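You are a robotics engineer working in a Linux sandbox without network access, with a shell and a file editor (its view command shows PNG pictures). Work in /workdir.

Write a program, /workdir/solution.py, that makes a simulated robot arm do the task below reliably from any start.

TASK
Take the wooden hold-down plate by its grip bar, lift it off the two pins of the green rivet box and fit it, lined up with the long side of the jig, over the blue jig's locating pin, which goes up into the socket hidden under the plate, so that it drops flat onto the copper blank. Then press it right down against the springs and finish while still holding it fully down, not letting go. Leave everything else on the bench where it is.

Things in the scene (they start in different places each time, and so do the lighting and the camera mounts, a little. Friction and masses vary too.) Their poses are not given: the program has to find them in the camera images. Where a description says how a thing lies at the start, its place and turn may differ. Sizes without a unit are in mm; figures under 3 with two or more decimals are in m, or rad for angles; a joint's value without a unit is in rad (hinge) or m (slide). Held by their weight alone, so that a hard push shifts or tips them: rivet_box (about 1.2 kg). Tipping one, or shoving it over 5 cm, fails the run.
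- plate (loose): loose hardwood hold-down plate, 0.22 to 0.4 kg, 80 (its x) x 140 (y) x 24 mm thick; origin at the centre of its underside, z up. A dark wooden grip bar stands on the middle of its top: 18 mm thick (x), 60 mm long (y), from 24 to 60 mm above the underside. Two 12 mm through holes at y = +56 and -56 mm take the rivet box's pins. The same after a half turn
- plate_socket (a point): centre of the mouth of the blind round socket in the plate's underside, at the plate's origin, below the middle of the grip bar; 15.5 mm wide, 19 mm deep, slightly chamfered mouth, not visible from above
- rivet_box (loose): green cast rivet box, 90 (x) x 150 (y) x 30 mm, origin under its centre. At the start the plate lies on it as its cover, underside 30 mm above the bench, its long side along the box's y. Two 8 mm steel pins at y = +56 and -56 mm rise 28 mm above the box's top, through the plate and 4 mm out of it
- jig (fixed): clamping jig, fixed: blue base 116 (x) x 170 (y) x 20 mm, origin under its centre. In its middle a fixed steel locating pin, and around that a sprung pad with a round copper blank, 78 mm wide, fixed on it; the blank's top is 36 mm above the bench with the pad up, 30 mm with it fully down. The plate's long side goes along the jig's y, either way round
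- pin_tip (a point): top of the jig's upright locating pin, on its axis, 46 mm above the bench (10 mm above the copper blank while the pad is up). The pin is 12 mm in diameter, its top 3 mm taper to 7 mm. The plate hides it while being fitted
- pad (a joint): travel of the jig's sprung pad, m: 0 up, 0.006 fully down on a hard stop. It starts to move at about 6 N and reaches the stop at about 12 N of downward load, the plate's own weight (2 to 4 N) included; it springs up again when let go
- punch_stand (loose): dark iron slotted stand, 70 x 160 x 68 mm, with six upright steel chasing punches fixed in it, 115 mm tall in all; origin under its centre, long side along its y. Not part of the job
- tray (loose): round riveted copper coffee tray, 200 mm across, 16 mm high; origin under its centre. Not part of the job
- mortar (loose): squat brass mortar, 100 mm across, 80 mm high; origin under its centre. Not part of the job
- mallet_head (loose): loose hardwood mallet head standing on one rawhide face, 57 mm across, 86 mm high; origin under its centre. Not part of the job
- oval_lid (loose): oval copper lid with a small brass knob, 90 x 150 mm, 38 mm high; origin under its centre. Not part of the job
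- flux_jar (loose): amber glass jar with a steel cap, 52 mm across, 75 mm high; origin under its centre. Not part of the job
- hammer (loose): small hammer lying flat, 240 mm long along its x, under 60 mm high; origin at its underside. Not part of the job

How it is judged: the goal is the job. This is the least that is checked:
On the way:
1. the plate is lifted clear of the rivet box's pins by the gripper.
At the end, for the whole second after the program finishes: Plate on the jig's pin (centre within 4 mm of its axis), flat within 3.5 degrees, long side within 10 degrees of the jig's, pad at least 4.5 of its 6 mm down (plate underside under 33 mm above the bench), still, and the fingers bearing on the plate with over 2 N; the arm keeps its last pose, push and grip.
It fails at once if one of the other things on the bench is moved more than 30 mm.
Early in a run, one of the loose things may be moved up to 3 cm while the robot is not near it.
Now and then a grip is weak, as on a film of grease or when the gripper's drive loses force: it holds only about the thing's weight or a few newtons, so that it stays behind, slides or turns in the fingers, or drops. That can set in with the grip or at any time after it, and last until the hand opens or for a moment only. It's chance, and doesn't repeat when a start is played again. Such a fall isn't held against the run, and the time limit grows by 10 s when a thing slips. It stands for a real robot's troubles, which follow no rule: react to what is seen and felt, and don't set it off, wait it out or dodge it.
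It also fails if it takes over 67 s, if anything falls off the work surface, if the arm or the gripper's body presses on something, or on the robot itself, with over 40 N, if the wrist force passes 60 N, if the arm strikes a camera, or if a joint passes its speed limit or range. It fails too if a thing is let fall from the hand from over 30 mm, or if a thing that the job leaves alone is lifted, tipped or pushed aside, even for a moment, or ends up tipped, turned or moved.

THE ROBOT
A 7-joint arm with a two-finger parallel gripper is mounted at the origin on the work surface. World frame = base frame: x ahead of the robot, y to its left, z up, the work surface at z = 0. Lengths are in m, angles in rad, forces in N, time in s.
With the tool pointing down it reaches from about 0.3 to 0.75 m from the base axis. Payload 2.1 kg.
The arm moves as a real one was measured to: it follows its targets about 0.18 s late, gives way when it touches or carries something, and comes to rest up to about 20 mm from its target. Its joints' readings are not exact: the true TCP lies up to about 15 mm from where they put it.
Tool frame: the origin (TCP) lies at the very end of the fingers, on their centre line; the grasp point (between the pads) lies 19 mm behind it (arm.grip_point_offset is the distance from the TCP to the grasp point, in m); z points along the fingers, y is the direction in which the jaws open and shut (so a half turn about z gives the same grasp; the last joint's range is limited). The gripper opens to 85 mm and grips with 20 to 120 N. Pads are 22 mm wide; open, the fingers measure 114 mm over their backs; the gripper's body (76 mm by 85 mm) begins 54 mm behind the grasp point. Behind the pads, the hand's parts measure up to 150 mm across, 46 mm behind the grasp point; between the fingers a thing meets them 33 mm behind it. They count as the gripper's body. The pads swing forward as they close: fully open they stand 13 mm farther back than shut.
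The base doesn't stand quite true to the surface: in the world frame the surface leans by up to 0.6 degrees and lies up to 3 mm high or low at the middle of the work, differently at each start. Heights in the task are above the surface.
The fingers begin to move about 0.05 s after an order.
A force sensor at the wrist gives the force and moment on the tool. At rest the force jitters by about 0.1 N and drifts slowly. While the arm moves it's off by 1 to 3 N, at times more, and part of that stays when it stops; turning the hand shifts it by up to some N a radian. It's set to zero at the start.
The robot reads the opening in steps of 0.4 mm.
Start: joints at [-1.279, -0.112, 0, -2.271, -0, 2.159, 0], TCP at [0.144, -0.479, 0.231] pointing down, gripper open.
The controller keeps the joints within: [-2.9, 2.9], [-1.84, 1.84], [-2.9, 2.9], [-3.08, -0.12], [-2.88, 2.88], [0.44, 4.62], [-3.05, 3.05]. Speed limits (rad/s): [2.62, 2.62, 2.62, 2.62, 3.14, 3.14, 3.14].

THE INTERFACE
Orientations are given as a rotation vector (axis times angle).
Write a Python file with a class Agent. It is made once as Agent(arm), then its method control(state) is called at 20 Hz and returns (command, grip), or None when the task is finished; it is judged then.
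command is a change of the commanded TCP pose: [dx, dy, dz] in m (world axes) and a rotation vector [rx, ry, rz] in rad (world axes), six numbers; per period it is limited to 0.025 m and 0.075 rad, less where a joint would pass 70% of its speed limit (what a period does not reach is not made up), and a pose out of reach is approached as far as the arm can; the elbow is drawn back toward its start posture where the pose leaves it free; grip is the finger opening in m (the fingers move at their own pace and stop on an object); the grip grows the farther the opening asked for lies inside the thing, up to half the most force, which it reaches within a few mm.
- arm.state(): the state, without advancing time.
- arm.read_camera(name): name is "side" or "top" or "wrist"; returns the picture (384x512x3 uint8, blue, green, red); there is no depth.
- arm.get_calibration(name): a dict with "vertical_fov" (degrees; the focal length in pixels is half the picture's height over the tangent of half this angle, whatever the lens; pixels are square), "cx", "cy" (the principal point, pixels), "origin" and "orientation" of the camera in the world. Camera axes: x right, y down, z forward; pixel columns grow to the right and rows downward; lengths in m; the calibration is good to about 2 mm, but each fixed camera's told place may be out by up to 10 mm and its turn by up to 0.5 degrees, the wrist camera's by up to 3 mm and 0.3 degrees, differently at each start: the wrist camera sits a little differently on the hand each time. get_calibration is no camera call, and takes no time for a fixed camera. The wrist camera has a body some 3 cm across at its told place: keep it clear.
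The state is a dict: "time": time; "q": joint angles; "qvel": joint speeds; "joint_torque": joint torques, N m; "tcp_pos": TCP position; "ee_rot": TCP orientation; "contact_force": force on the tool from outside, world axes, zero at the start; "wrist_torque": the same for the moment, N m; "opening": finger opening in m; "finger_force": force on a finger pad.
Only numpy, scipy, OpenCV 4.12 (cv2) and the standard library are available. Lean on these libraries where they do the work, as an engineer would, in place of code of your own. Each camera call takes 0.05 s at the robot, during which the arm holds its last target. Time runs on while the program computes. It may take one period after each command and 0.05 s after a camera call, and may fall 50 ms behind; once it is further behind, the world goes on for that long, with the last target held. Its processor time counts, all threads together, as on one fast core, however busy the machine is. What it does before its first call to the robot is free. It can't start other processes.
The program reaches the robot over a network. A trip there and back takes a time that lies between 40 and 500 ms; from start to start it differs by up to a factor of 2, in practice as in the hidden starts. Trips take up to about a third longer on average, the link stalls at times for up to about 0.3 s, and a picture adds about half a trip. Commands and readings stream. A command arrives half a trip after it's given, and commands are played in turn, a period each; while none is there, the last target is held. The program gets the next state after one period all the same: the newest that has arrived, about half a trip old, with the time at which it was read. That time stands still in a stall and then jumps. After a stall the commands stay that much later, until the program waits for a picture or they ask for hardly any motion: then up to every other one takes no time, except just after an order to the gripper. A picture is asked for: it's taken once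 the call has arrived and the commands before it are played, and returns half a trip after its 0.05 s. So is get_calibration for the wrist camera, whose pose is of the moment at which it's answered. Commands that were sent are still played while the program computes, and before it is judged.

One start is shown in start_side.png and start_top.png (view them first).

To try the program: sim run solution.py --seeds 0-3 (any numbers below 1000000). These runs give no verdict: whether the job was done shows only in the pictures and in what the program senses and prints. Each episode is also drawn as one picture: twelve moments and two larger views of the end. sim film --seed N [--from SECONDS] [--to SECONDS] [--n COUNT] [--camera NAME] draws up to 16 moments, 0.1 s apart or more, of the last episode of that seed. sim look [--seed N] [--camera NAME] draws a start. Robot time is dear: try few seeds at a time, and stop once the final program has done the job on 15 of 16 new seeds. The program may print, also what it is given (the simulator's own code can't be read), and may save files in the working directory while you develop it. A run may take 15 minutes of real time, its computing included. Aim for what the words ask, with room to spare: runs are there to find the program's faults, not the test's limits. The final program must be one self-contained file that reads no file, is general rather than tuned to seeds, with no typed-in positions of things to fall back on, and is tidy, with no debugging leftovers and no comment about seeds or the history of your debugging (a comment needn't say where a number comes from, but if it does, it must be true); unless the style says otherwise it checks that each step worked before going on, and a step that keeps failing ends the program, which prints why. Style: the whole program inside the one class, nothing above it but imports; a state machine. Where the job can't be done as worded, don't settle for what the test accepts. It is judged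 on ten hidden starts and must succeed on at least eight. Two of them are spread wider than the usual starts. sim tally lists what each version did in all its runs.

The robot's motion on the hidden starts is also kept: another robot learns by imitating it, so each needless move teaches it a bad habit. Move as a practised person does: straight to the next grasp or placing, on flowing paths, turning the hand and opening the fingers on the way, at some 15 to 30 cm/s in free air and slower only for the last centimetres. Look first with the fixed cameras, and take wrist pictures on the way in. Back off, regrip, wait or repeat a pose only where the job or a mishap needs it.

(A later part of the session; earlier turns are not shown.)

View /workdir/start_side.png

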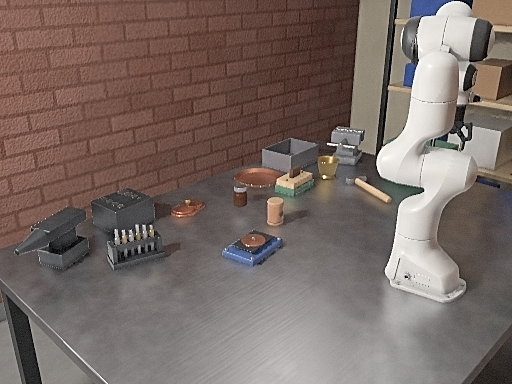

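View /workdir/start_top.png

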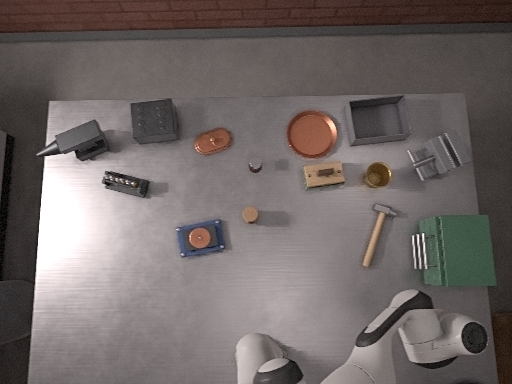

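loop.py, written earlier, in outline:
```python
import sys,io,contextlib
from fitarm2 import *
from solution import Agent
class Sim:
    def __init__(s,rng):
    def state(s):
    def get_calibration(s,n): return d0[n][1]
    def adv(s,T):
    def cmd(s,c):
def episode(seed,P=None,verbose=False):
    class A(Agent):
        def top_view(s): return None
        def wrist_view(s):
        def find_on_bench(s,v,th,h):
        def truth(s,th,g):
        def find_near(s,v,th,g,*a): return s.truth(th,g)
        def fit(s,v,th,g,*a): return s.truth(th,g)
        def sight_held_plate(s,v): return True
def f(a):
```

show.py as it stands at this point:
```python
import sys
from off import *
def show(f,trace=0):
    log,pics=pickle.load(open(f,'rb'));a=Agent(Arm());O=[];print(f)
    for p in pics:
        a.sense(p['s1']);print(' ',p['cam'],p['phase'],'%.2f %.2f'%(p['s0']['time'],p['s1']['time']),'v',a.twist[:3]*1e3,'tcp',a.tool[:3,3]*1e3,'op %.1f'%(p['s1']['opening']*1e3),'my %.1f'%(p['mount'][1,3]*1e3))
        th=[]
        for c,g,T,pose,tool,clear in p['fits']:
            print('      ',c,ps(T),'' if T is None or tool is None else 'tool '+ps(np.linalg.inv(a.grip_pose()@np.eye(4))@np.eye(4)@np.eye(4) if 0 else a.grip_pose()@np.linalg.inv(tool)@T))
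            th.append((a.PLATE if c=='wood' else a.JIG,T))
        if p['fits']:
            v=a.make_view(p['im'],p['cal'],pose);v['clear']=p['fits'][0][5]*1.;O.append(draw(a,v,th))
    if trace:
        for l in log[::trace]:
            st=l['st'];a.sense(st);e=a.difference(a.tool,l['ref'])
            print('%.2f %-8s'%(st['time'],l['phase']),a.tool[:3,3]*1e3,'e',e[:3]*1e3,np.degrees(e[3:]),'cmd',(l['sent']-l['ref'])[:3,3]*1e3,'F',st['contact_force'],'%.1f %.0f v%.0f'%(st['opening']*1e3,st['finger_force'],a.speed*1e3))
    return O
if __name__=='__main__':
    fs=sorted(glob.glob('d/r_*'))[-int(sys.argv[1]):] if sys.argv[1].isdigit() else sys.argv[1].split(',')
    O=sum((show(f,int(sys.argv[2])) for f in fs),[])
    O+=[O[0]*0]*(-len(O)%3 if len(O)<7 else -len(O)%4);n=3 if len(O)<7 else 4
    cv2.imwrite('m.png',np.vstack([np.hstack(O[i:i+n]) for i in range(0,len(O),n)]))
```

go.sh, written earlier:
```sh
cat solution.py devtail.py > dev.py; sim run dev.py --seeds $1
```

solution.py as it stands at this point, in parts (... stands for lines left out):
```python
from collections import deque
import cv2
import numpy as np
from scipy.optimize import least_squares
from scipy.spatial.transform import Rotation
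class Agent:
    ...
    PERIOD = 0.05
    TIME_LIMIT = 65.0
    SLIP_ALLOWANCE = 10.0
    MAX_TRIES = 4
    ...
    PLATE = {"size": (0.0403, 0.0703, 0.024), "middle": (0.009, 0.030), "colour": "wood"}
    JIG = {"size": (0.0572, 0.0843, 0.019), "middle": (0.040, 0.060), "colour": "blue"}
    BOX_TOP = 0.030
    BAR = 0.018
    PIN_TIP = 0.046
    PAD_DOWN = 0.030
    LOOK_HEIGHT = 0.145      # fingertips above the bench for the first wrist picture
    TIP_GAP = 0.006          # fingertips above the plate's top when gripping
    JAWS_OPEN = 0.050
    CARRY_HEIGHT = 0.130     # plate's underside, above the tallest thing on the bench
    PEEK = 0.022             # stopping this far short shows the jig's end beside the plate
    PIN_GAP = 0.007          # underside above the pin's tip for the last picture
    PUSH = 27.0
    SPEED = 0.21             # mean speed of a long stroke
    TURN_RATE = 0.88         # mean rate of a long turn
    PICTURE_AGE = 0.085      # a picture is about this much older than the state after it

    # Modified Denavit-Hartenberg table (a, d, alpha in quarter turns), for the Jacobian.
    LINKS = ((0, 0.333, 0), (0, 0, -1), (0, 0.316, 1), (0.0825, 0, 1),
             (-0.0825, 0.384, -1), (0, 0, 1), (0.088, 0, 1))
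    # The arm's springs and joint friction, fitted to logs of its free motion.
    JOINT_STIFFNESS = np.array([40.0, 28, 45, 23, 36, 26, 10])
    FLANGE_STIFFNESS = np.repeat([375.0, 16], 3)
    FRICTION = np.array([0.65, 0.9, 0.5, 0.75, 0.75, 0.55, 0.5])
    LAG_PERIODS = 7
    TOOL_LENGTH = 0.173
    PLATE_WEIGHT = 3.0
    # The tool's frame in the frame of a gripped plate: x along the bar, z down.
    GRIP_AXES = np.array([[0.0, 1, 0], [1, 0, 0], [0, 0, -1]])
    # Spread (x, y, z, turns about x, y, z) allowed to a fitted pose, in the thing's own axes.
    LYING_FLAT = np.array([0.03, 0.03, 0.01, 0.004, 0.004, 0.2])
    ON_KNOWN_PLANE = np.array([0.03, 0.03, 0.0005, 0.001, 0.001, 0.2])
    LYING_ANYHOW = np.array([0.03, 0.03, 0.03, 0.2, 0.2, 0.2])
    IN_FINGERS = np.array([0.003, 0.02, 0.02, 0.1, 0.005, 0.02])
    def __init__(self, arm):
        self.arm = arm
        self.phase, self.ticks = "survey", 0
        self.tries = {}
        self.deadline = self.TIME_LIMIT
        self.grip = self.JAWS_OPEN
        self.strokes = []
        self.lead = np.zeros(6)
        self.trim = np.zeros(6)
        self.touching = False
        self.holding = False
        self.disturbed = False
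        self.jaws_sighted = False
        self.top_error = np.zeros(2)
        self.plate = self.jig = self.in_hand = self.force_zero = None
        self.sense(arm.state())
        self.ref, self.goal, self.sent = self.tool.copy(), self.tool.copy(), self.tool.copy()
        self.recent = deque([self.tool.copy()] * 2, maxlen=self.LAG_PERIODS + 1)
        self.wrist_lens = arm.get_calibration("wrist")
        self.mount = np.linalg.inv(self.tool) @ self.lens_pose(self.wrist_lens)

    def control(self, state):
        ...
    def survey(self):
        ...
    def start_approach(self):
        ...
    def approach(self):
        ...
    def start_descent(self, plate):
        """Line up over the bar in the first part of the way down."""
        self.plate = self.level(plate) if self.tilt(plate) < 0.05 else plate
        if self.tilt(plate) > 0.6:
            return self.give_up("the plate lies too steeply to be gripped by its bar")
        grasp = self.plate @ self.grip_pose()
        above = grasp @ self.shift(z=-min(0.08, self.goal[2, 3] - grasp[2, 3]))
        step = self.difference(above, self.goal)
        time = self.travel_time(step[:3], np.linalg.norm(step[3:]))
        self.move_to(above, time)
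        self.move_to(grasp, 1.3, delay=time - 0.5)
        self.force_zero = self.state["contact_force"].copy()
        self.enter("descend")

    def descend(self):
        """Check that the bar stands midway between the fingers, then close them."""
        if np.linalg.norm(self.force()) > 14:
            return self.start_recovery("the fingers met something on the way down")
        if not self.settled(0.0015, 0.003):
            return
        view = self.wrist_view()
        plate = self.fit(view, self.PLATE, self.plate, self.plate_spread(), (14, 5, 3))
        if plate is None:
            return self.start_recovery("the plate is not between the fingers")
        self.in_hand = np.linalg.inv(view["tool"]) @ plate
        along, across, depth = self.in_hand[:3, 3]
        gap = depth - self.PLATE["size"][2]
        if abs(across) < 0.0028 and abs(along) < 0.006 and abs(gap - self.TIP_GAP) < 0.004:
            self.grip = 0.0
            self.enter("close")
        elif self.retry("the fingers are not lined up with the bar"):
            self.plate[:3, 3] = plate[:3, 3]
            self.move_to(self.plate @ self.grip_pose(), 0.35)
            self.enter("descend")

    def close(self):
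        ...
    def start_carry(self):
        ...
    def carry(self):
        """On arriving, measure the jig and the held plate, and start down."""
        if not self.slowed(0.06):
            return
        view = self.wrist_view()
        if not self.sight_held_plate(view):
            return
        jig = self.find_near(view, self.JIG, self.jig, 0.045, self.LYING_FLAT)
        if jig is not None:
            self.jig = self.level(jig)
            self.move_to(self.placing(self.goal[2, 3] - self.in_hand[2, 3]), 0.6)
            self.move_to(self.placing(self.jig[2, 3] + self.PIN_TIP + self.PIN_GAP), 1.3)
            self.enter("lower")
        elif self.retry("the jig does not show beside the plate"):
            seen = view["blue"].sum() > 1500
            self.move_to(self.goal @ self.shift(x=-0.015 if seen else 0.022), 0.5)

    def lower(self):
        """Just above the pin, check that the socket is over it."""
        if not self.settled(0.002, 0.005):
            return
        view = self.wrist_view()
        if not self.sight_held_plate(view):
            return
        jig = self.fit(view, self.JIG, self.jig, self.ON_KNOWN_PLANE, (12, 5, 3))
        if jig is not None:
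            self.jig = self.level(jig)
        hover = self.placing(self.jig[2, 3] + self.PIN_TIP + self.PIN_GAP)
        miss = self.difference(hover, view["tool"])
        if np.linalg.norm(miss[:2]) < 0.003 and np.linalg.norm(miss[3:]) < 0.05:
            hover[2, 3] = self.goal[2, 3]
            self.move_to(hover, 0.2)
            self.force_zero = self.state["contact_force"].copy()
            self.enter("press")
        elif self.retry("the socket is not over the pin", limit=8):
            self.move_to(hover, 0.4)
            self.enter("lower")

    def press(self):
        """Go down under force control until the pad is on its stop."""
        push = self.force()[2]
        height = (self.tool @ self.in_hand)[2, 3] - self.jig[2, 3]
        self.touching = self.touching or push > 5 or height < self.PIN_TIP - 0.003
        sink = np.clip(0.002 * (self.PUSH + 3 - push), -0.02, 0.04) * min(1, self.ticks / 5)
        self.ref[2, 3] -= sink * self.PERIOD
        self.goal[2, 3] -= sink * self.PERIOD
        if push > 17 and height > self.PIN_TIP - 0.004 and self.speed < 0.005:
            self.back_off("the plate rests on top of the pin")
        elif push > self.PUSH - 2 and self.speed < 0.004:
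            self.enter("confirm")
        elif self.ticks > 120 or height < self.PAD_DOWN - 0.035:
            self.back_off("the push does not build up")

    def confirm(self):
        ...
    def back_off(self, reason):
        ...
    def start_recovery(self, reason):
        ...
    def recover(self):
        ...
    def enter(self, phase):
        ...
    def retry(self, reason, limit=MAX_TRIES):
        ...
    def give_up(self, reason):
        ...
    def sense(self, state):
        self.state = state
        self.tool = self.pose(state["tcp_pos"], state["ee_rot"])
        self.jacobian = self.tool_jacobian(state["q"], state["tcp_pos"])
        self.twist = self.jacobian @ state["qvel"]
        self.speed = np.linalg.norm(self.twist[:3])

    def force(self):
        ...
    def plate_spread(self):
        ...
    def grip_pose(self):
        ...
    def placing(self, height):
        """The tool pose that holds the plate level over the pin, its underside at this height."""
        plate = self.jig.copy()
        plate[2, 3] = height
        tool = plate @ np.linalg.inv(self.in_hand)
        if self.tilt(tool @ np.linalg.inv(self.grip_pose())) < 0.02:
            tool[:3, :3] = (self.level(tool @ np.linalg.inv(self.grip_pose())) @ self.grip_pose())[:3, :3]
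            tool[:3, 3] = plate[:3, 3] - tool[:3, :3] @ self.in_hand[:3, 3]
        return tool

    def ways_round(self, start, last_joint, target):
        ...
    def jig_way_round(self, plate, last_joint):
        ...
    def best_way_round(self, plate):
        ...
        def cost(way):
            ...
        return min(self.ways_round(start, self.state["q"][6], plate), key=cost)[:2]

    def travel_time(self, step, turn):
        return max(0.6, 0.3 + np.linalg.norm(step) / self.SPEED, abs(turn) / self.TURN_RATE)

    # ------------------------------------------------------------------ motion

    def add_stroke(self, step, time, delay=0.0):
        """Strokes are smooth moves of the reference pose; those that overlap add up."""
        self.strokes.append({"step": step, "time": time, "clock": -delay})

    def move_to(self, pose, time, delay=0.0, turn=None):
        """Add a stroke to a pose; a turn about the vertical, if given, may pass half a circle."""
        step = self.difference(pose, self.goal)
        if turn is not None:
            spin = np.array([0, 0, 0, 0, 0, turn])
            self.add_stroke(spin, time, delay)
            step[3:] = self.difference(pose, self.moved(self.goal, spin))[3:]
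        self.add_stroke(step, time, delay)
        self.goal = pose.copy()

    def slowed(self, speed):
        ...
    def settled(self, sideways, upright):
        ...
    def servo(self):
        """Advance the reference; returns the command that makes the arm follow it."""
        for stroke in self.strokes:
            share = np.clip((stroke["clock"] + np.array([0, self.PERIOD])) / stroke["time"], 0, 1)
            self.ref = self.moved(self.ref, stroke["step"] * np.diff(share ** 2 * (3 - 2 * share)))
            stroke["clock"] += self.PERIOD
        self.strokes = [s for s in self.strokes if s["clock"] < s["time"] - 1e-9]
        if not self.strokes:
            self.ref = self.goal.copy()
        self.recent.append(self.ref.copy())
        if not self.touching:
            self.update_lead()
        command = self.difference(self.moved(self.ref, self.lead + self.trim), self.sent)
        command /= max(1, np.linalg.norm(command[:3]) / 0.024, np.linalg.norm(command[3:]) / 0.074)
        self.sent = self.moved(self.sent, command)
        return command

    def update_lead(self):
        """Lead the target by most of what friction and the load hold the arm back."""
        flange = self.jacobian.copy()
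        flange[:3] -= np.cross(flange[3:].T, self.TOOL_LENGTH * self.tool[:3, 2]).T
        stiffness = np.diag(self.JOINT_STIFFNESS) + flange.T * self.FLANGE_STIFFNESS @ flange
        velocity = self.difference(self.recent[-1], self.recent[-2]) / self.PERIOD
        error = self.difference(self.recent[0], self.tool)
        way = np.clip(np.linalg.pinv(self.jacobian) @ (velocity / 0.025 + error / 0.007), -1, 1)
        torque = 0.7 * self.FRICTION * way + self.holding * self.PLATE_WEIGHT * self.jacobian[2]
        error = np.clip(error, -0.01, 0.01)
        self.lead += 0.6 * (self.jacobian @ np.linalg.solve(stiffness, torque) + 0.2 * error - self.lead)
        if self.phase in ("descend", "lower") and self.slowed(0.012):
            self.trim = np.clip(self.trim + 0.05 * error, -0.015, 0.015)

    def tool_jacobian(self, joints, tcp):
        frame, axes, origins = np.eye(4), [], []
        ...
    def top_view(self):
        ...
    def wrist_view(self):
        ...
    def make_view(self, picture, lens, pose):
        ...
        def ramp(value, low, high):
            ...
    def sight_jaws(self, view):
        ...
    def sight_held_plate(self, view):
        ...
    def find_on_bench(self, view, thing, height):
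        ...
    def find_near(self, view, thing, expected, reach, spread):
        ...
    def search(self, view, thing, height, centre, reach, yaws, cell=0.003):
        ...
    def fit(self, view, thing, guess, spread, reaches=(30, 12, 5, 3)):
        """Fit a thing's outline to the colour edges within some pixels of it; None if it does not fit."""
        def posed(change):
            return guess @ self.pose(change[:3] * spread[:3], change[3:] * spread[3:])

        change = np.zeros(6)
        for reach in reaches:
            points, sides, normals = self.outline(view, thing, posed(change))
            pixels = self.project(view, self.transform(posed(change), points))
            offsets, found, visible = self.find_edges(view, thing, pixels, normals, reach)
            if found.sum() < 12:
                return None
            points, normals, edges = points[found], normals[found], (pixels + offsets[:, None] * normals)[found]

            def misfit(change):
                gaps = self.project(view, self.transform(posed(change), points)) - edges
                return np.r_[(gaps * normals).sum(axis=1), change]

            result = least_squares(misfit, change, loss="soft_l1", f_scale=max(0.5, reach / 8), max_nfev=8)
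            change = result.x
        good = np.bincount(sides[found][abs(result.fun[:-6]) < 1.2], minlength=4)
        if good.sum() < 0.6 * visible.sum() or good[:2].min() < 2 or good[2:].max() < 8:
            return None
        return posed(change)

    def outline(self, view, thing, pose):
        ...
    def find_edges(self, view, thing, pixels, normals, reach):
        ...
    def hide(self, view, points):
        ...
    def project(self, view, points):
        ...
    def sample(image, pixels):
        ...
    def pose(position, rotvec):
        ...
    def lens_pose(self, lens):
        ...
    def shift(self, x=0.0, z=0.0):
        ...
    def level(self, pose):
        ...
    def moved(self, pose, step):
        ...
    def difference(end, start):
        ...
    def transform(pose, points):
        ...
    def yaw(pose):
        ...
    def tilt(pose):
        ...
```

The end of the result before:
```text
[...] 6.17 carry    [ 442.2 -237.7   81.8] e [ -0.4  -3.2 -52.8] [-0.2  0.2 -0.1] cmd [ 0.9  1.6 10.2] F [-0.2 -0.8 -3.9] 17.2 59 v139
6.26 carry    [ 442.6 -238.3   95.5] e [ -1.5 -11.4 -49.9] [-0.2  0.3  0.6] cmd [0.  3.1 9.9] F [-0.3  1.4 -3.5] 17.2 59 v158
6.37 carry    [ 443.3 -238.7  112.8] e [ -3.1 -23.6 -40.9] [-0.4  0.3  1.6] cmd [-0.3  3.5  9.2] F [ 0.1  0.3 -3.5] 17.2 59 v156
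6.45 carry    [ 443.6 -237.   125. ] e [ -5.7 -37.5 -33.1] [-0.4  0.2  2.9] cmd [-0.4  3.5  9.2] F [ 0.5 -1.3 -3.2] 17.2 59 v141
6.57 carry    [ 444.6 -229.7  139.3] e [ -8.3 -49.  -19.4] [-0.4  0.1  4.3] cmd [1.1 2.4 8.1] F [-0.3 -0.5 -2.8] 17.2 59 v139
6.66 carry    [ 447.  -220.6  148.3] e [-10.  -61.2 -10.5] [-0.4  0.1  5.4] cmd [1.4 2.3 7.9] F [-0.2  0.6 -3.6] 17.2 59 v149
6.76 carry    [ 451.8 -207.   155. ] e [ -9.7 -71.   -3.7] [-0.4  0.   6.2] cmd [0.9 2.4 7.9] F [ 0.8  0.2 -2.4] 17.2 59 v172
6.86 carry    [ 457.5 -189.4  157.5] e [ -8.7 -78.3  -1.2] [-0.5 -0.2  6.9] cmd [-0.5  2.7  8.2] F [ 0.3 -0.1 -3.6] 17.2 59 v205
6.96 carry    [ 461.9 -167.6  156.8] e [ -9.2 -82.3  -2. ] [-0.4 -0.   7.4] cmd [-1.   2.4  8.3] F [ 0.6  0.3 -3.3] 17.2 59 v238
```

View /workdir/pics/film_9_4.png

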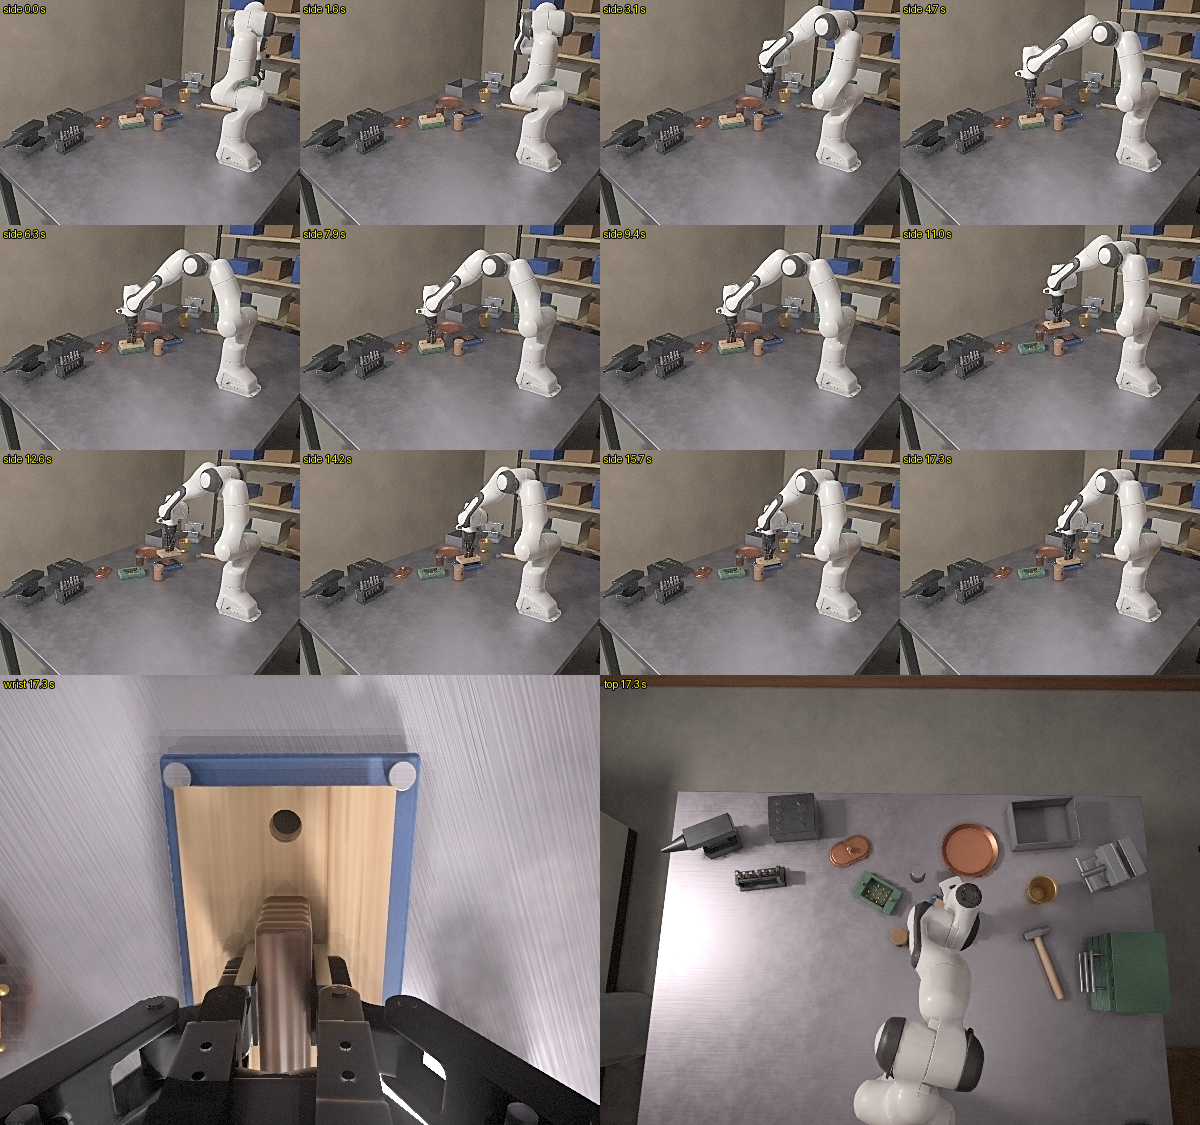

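```bash
cd /workdir; python3 - <<'E'
s=open('solution.py').read()
def rep(a,b,n=1):
    global s
    assert s.count(a)>=1,a
    s=s.replace(a,b)
rep("""        self.tool = self.pose(state["tcp_pos"], state["ee_rot"])
""","""        self.tool = self.pose(state["tcp_pos"], state["ee_rot"])
        self.tool[:3, :3] = self.LEAN @ self.tool[:3, :3]
""")
rep("""        self.mount = np.linalg.inv(self.tool) @ self.lens_pose(self.wrist_lens)
""","""        told = self.pose(self.state["tcp_pos"], self.state["ee_rot"])
        self.mount = np.linalg.inv(told) @ self.lens_pose(self.wrist_lens)
""")
rep("""        self.sent = self.moved(self.sent, command)
        return command
""","""        self.sent = self.moved(self.sent, command)
        return np.r_[command[:3], self.LEAN.T @ command[3:]]
""")
rep("""    TOOL_LENGTH = 0.173
    PLATE_WEIGHT = 3.0
""","""    TOOL_LENGTH = 0.173      # from the flange to the TCP
    SAG = 1.8                # the empty arm hangs low as if loaded with this force
    PLATE_WEIGHT = 3.0
    # The hand's true turn against its readings, as wrist pictures of the bench show it.
    LEAN = Rotation.from_rotvec([0.022, 0, 0]).as_matrix()
    # Share of a stroke done against share of its time: even, or brisk with a slow finish.
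    EVEN = np.poly1d([-2, 3, 0, 0])
    HOMING = np.poly1d([3, -8, 6, 0, 0])
""")
rep("self.holding * self.PLATE_WEIGHT * self.jacobian[2]","load * self.jacobian[2]")
rep("        torque = 0.7","        load = self.SAG + self.holding * self.PLATE_WEIGHT\n        torque = 0.7")
rep("[0.65, 0.9, 0.5, 0.75, 0.75, 0.55, 0.5]","[0.6, 0.9, 0.5, 0.75, 0.55, 0.55, 0.5]")
rep("""-0.015, 0.015)
""","""-0.015, 0.015)
        elif np.linalg.norm(velocity[:3]) > 0.05:
            self.trim *= 0.95
""")
rep("np.diff(share ** 2 * (3 - 2 * share))",'np.diff(stroke["shape"](share))')
rep("def add_stroke(self, step, time, delay=0.0):","def add_stroke(self, step, time, delay=0.0, shape=EVEN):")
rep('"clock": -delay}','"clock": -delay, "shape": shape}')
rep("def move_to(self, pose, time, delay=0.0, turn=None):","def move_to(self, pose, time, delay=0.0, turn=None, shape=EVEN):")
rep("self.add_stroke(spin, time, delay)","self.add_stroke(spin, time, delay, shape)")
rep("self.add_stroke(step, time, delay)","self.add_stroke(step, time, delay, shape)")
rep("""        self.move_to(above, time)
        self.move_to(grasp, 1.3, delay=time - 0.5)""","""        self.move_to(above, time, shape=self.HOMING)
        self.move_to(grasp, 1.25, delay=time - 0.6, shape=self.HOMING)""")
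rep("max(0.6, 0.3 + np.linalg","max(0.6, 0.35 + np.linalg")
rep("self.in_hand[2, 3]), 0.6)","self.in_hand[2, 3]), 0.6, shape=self.HOMING)")
rep("self.PIN_GAP), 1.3)","self.PIN_GAP), 1.2, shape=self.HOMING)")
rep("self.settled(0.0015, 0.003)","self.settled(0.0022, 0.0045)")
rep("self.settled(0.002, 0.005)","self.settled(0.0025, 0.005)")
rep("abs(across) < 0.0028 and abs(along) < 0.006 and abs(gap - self.TIP_GAP) < 0.004","abs(across) < 0.003 and abs(along) < 0.007 and abs(gap - self.TIP_GAP) < 0.005")
rep("-0.02, 0.04) * min(1, self.ticks / 5)","-0.02, 0.045)")
rep("self.grip_pose())) < 0.02:","self.grip_pose())) < 0.035:")
rep("""        if good.sum() < 0.6 * visible.sum() or good[:2].min() < 2 or good[2:].max() < 8:
""","""        width_seen = good[:2].min() >= 2 or spread is self.ON_KNOWN_PLANE
        if good.sum() < 0.6 * visible.sum() or good[2:].max() < 8 or not width_seen:
""")
open('solution.py','w').write(s)
E
export OMP_NUM_THREADS=1; python3 -c "
from loop import *
print(NAMES);r=np.array([episode(s) for s in range(8)]);print(r.mean(0),r.max(0))"
sh go.sh 5-10; python3 show.py 6 0 | cut -c1-125
```

View /workdir/m.png

```text
T,xy0,xy,over,rot | same | lift, pin xy, tries, jitter
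[1.4 0.9 1.  0.  0.4 1.3 1.8 1.7 0.  0.4 2.2 1.5 0.  0.2] [1.9 1.7 1.7 0.  0.5 1.5 3.4 2.6 0.  0.6 2.7 2.8 0.  0.2]
seed 5: ran (14.71 s, 0.12 s of it while the program computed)
  peaks (forces smoothed over 0.04 s; joint_speed as a share of its limit): {'wrist_N': 25.62, 'joint_speed': 0.29}
  printed:
    Plate seated on the pin and held down with 27 N.
    d/r_1799215290794182758.pkl approach@0.0 descend@3.3 close@4.7 carry@5.3 lower@9.2 press@10.9 confirm@12.9 done@13.2
seed 6: ran (15.07 s, 0.11 s of it while the program computed)
  peaks (forces smoothed over 0.04 s; joint_speed as a share of its limit): {'wrist_N': 30.36, 'joint_speed': 0.22}
  printed:
    Plate seated on the pin and held down with 34 N.
    d/r_1799215290823616429.pkl approach@0.0 descend@4.6 close@6.2 carry@6.7 lower@9.7 press@11.2 confirm@13.2 done@13.4
seed 7: ran (12.48 s, 0.06 s of it while the program computed)
  peaks (forces smoothed over 0.04 s; joint_speed as a share of its limit): {'wrist_N': 24.84, 'joint_speed': 0.31}
  printed:
    Plate seated on the pin and held down with 26 N.
    d/r_1799215288333327268.pkl approach@0.0 descend@3.4 close@4.9 carry@5.4 lower@7.6 press@9.0 confirm@10.8 done@11.0
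seed 8: ran (15.31 s, 0.11 s of it while the program computed)
  peaks (forces smoothed over 0.04 s; joint_speed as a share of its limit): {'wrist_N': 25.0, 'joint_speed': 0.24}
  printed:
    Plate seated on the pin and held down with 27 N.
    d/r_1799215291698566455.pkl approach@0.0 descend@4.6 close@6.2 carry@6.6 lower@9.7 press@11.2 confirm@13.6 done@13.8
seed 9: ran (13.92 s, 0.05 s of it while the program computed)
  peaks (forces smoothed over 0.04 s; joint_speed as a share of its limit): {'wrist_N': 25.76, 'joint_speed': 0.19}
  printed:
    Plate seated on the pin and held down with 27 N.
    d/r_1799215303757879720.pkl approach@0.0 descend@3.2 close@4.7 carry@5.3 lower@8.5 press@10.0 confirm@12.1 done@12.3
seed 10: ran (14.3 s, 0.05 s of it while the program computed)
  peaks (forces smoothed over 0.04 s; joint_speed as a share of its limit): {'wrist_N': 27.78, 'joint_speed': 0.43}
  printed:
    Plate seated on the pin and held down with 30 N.
    d/r_1799215305525763935.pkl approach@0.0 descend@4.2 close@6.0 carry@6.7 lower@8.9 press@10.3 confirm@12.4 done@12.7
seed 5 drawn, picture: /workdir/pics/film_15_5.png
seed 6 drawn, picture: /workdir/pics/film_15_6.png
seed 7 drawn, picture: /workdir/pics/film_15_7.png
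seed 8 drawn, picture: /workdir/pics/film_15_8.png
seed 9 drawn, picture: /workdir/pics/film_15_9.png
seed 10 drawn, picture: /workdir/pics/film_15_10.png
6 run
d/r_1799215288333327268.pkl
  top survey 0.03 0.17 v [0.1 0.3 0.4] tcp [ 143.6 -478.3  229.4] op 85.5 my -4.4
       wood [496.6 -78.9  30.    0.    0.  161.5] 
       blue [554.3 150.1   0.1   0.   -0.   22.2] 
  wrist approach 3.38 3.63 v [ -2.6 -18.1  -0. ] tcp [495.2 -75.5 144.5] op 50.0 my -4.4
       wood [497.6 -87.9  32.7  -0.1   0.  161.7] tool [ -7.4  12.8 -81.7   0.    0.5  -0.1]
  wrist descend 4.88 5.03 v [ 0.7 -0.9 -1.8] tcp [497.5 -87.3  64.6] op 50.0 my -6.1
       wood [497.  -87.4  32.4  -0.   -0.  161.9] tool [ 0.1  0.4 -2.4  0.1  0.4  0. ]
  wrist carry 7.62 7.77 v [  7.4 -16.3   4.2] tcp [562.5 122.1 160.7] op 16.9 my -6.1
       wood [ 562.4  124.3  127.9   -0.7    0.7 -158.3] tool [-0.5 -0.4 -2.4 -0.5  0.4  0.3]
       blue [ 561.8  140.6    6.8   -0.     0.  -157.2] tool [  -5.3  -15.3 -123.7    0.2   -0.3    1.4]
  wrist lower 8.97 9.12 v [-0.6  1.8 -0.5] tcp [560.8 141.4  92.9] op 16.9 my -6.1
       wood [ 560.9  141.9   60.5   -0.7    0.1 -156.9] tool [-0.5 -0.5 -2.5 -0.5  0.4  0.2]
       blue [ 561.   141.6    6.6   -0.     0.  -157.1] tool [ -0.7  -0.  -56.3   0.2   0.3   0.1]
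  wrist confirm 11.02 11.16 v [-0.4  0.3  0.2] tcp [561.1 141.4  67.2] op 17.2 my -6.1
       wood [ 561.7  141.6   35.    -0.     0.6 -156.7] tool [-0.5 -0.5 -2.1 -1.   0.4  0.1]
       blue [ 560.6  142.     4.9   -0.     0.  -157. ] tool [  0.6  -1.8 -32.3  -0.9  -0.2  -0.2]
d/r_1799215290794182758.pkl
  top survey 0.03 0.38 v [-0.2  0.1  0.2] tcp [ 143.6 -478.2  229.3] op 85.5 my -4.4
       wood [ 545.5 -255.4   30.    -0.     0.   164.6] 
       blue [525.9 351.2   0.1  -0.    0.  148.2] 
  wrist approach 3.26 3.48 v [ -5.6 -27.5   2.4] tcp [ 546.  -253.   142.8] op 50.0 my -4.4
       wood [ 547.3 -267.7   27.3   -0.1    0.   165.5] tool [ -5.6  16.9 -85.2   0.2   0.2   0.6]
  wrist descend 4.74 4.92 v [-1.7 -3.4 -0.5] tcp [ 547.8 -267.5   58. ] op 50.0 my -4.4
       wood [ 547.7 -267.2   27.4    0.     0.   165.7] tool [ 0.1  0.  -0.7  0.   0.2  0.5]
  wrist carry 9.22 9.46 v [ 17.2 -22.   -0.4] tcp [514.9 321.8 158.5] op 17.2 my -4.3
       wood [514.  324.4 127.5  -0.8  -0.1 148.9] tool [-0.2 -0.9 -1.1 -0.8  0.2  0.3]
       blue [539.  345.2   6.4  -0.    0.  149.3] tool [ -11.5  -31.5 -122.1    0.     0.4    0.7]
  wrist lower 10.91 11.06 v [ 7.2 -1.5 -0. ] tcp [537.8 343.2  90.7] op 17.2 my -4.3
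       wood [537.4 343.7  59.4  -0.2   0.3 149.3] tool [ 0.1 -0.7 -1.3 -0.7  0.2  0.1]
       blue [538.1 344.4   6.5   0.   -0.  149.3] tool [ -0.2  -2.1 -54.2  -0.5  -0.1   0.1]
  wrist confirm 13.16 13.32 v [-0.2  1.1  0.2] tcp [537.  344.2  63.5] op 17.2 my -4.3
       wood [537.7 344.8  33.2  -0.6   0.5 148.8] tool [-0.  -1.  -0.3 -0.7  0.2  0.1]
       blue [536.9 344.7   3.4  -0.    0.  149.3] tool [  0.8  -0.6 -30.   -0.2  -0.3   0.6]
d/r_1799215290823616429.pkl
  top survey 0.03 0.17 v [-1.3  0.1 -0.2] tcp [ 143.6 -478.2  229.3] op 85.5 my -4.5
       wood [454.1 253.6  30.    0.    0.  171.6] 
       blue [ 448.6 -153.8    0.1   -0.    -0.   169.1] 
  wrist approach 4.62 4.96 v [  6.6 -16.7  -3.5] tcp [453.  257.8 143.5] op 50.0 my -4.5
       wood [468.2 251.5  36.8   0.5   0.   -8.3] tool [ 19.   -5.2 -76.6   0.5  -1.2   0.4]
  wrist descend 6.19 6.35 v [ 1.6 -1.4 -0.1] tcp [467.4 252.4  68.4] op 50.0 my -4.1
       wood [466.  251.1  35.2   0.    0.   -8.1] tool [-0.7 -1.7 -3.2 -0.2 -0.6  0.1]
  wrist carry 9.71 9.90 v [ 4.8  5.5 -8. ] tcp [ 466.6 -131.2  159.7] op 16.9 my -4.1
       wood [ 466.5 -132.8  127.7    0.7   -0.5  -11.6] tool [ 0.6 -1.2 -2.8  0.3 -0.6  0.2]
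       blue [ 452.5 -157.7    7.8   -0.    -0.   -11.2] tool [  -8.   -29.3 -122.4   -0.4   -0.     0.6]
  wrist lower 11.25 11.47 v [1.6 4.9 0.3] tcp [ 451.8 -157.    92.7] op 16.9 my -4.1
       wood [ 451.8 -158.5   60.5    0.9   -0.1  -11.4] tool [ 0.6 -0.9 -2.1  1.  -0.6  0.1]
       blue [ 451.4 -156.6    7.9    0.    -0.   -11.1] tool [  0.2   0.9 -54.8   0.1  -0.5   0.5]
  wrist confirm 13.43 13.69 v [0.9 3.  1.3] tcp [ 453.6 -156.    67.5] op 16.9 my -4.1
       wood [ 453.6 -157.5   35.7    0.6   -0.9  -11.2] tool [ 0.2 -1.3 -1.7  0.5 -0.6  0.1]
       blue [ 451.9 -156.3    6.3    0.    -0.   -11.1] tool [ -1.9  -0.6 -31.1  -0.2   0.4   0.3]
d/r_1799215291698566455.pkl
  top survey 0.04 0.17 v [ 0.7 -0.4 -0.1] tcp [ 143.7 -478.2  229.4] op 85.5 my -4.5
       wood [486.9 210.   30.   -0.   -0.   19.6] 
       blue [ 559.8 -213.5    0.1    0.     0.   171. ] 
  wrist approach 4.58 4.90 v [  6.5 -17.7  -3.6] tcp [487.6 208.4 142.8] op 50.0 my -4.5
       wood [493.1 207.7  31.3  -0.   -0.   20.2] tool [  7.   -3.1 -81.8   0.5  -1.    0.6]
  wrist descend 6.15 6.28 v [-0.4 -2.2 -2.3] tcp [492.4 208.9  63. ] op 50.0 my -6.2
       wood [491.5 208.7  30.4   0.    0.   20.5] tool [-0.8 -0.5 -2.9 -0.5 -0.3  0.4]
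  wrist carry 9.74 9.90 v [2.9 5.5 1.8] tcp [ 568.3 -194.4  161.3] op 17.2 my -6.2
       wood [ 568.6 -194.3  128.9   -0.2   -0.4   -9.3] tool [ 0.4  0.8 -2.2  0.2 -0.4 -0.2]
       blue [ 557.9 -220.2    5.4   -0.    -0.    -8.8] tool [  -6.1  -25.7 -125.9    0.3    0.     0.3]
  wrist lower 11.25 11.58 v [ 2.   4.3 -1.9] tcp [ 556.9 -220.8   92.1] op 17.2 my -6.2
       wood [ 557.  -220.6   59.9    0.2    0.    -8.8] tool [ 0.4  0.7 -2.4  0.1 -0.4 -0.1]
       blue [ 557.5 -218.7    5.3    0.     0.    -8.3] tool [  0.9   2.6 -57.   -0.   -0.4   0.5]
  wrist confirm 13.79 13.93 v [0.6 0.2 0.2] tcp [ 558.  -218.3   63.8] op 17.2 my -6.2
       wood [ 558.2 -217.7   32.2    0.3   -0.5   -8.5] tool [ 0.   0.3 -1.5 -0.3 -0.4 -0.2]
       blue [ 557.6 -218.4    2.8   -0.     0.    -8.3] tool [ -0.5  -0.7 -30.9  -0.5   0.1   0. ]
d/r_1799215303757879720.pkl
  top survey 0.04 0.24 v [1.2 0.2 0.1] tcp [ 143.7 -478.3  229.4] op 85.5 my -4.4
       wood [ 572.6 -212.9   30.     0.    -0.    18.6] 
       blue [632.3 229.    0.1   0.   -0.   28.9] 
  wrist approach 3.24 3.43 v [ -0.6 -19.3   0.7] tcp [ 573.3 -211.6  143.8] op 50.0 my -4.4
       wood [ 562.5 -230.5   31.2   -0.1   -0.  -160.6] tool [ 17.9  16.1 -82.4  -0.   -0.5   0.4]
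  wrist descend 4.73 4.93 v [-2.4 -2.2 -2.5] tcp [ 562.6 -230.9   62.2] op 50.0 my -4.4
       wood [ 561.3 -229.5   31.7    0.    -0.  -160.3] tool [ 1.  -1.6 -0.7  0.   0.1  0.6]
  wrist carry 8.53 8.73 v [ 12.7 -21.6   0.1] tcp [632.5 194.2 160.3] op 17.2 my -3.8
       wood [ 630.3  198.3  129.6   -0.2    0.4 -150.1] tool [-0.  -2.4 -0.7  0.   0.1  0.6]
       blue [ 630.6  214.4    1.5   -0.     0.  -151.1] tool [  -7.5  -15.9 -128.9    0.2   -0.3   -0.5]
  wrist lower 9.99 10.19 v [-4.8 10.7 -1.7] tcp [632.2 212.3  84.7] op 17.2 my -3.8
       wood [ 631.3  213.    53.9    0.3   -0.1 -151. ] tool [ 0.2 -2.3 -0.9 -0.1  0.1  0.4]
       blue [ 630.2  215.2    1.6    0.    -0.  -150.6] tool [ -0.   -5.1 -53.2  -0.4   0.2   0.7]
  wrist confirm 12.29 12.57 v [-0.8 -0.5 -1. ] tcp [631.5 213.   60.5] op 17.2 my -3.8
       wood [ 630.4  214.9   30.3    0.1    0.2 -150.9] tool [ 0.2 -2.4 -0.3 -0.3  0.1  0.2]
       blue [ 628.9  215.     1.     0.     0.  -150.7] tool [  1.5  -3.4 -29.5  -0.4  -0.1   0.5]
d/r_1799215305525763935.pkl
  top survey 0.03 0.17 v [ 0.3  0.9 -1.5] tcp [ 143.7 -478.2  229.3] op 85.5 my -4.4
       wood [597.5  83.8  30.    0.    0.  156. ] 
       blue [ 579.2 -134.1    0.1    0.     0.    23.1] 
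  wrist approach 4.23 4.46 v [ -0.5 -17.6  -8. ] tcp [597.1  85.8 143.2] op 50.0 my -4.4
       wood [606.6  72.4  31.6   0.1  -0.  -23.7] tool [ 17.   -9.9 -82.   -0.1  -1.2   0.7]
  wrist descend 5.97 6.32 v [ 0.8 -6.9 -0.4] tcp [607.   72.2  57.5] op 50.0 my -6.6
       wood [604.8  73.2  30.7  -0.    0.  -23.5] tool [-2.1 -0.5  3.2  0.1 -0.1  0.5]
  wrist carry 8.92 9.12 v [-0.2  1.4 -0.6] tcp [ 580.5 -127.1  156. ] op 17.2 my -6.6
       wood [ 580.4 -126.7  127.5    0.8    0.6   23.2] tool [ 0.5  0.4  1.5  0.7 -0.1  0.4]
       blue [ 582.2 -147.6    3.9   -0.     0.    24. ] tool [  -4.6  -19.7 -122.2   -0.1   -0.6    1.1]
  wrist lower 10.32 10.51 v [ 1.4 -1.4  0.7] tcp [ 581.4 -148.    86.1] op 17.2 my -6.6
       wood [ 581.3 -147.5   57.2    0.5    0.5   23.9] tool [ 0.5  0.3  1.2  0.3 -0.1  0.3]
       blue [ 581.4 -147.1    4.1   -0.    -0.    24.1] tool [  1.2   0.4 -51.9  -0.2  -0.5   0.5]
  wrist confirm 12.65 12.96 v [ 0.4  1.7 -0.1] tcp [ 582.7 -147.6   58.8] op 17.2 my -6.6
       wood [ 582.9 -147.4   30.8    0.4   -0.1   23.9] tool [ 0.3  0.4  1.9  0.5 -0.1  0.3]
       blue [ 581.6 -146.9    1.4   -0.     0.    24.1] tool [ -0.8   1.4 -27.5   0.1   0.1   0.4]
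```

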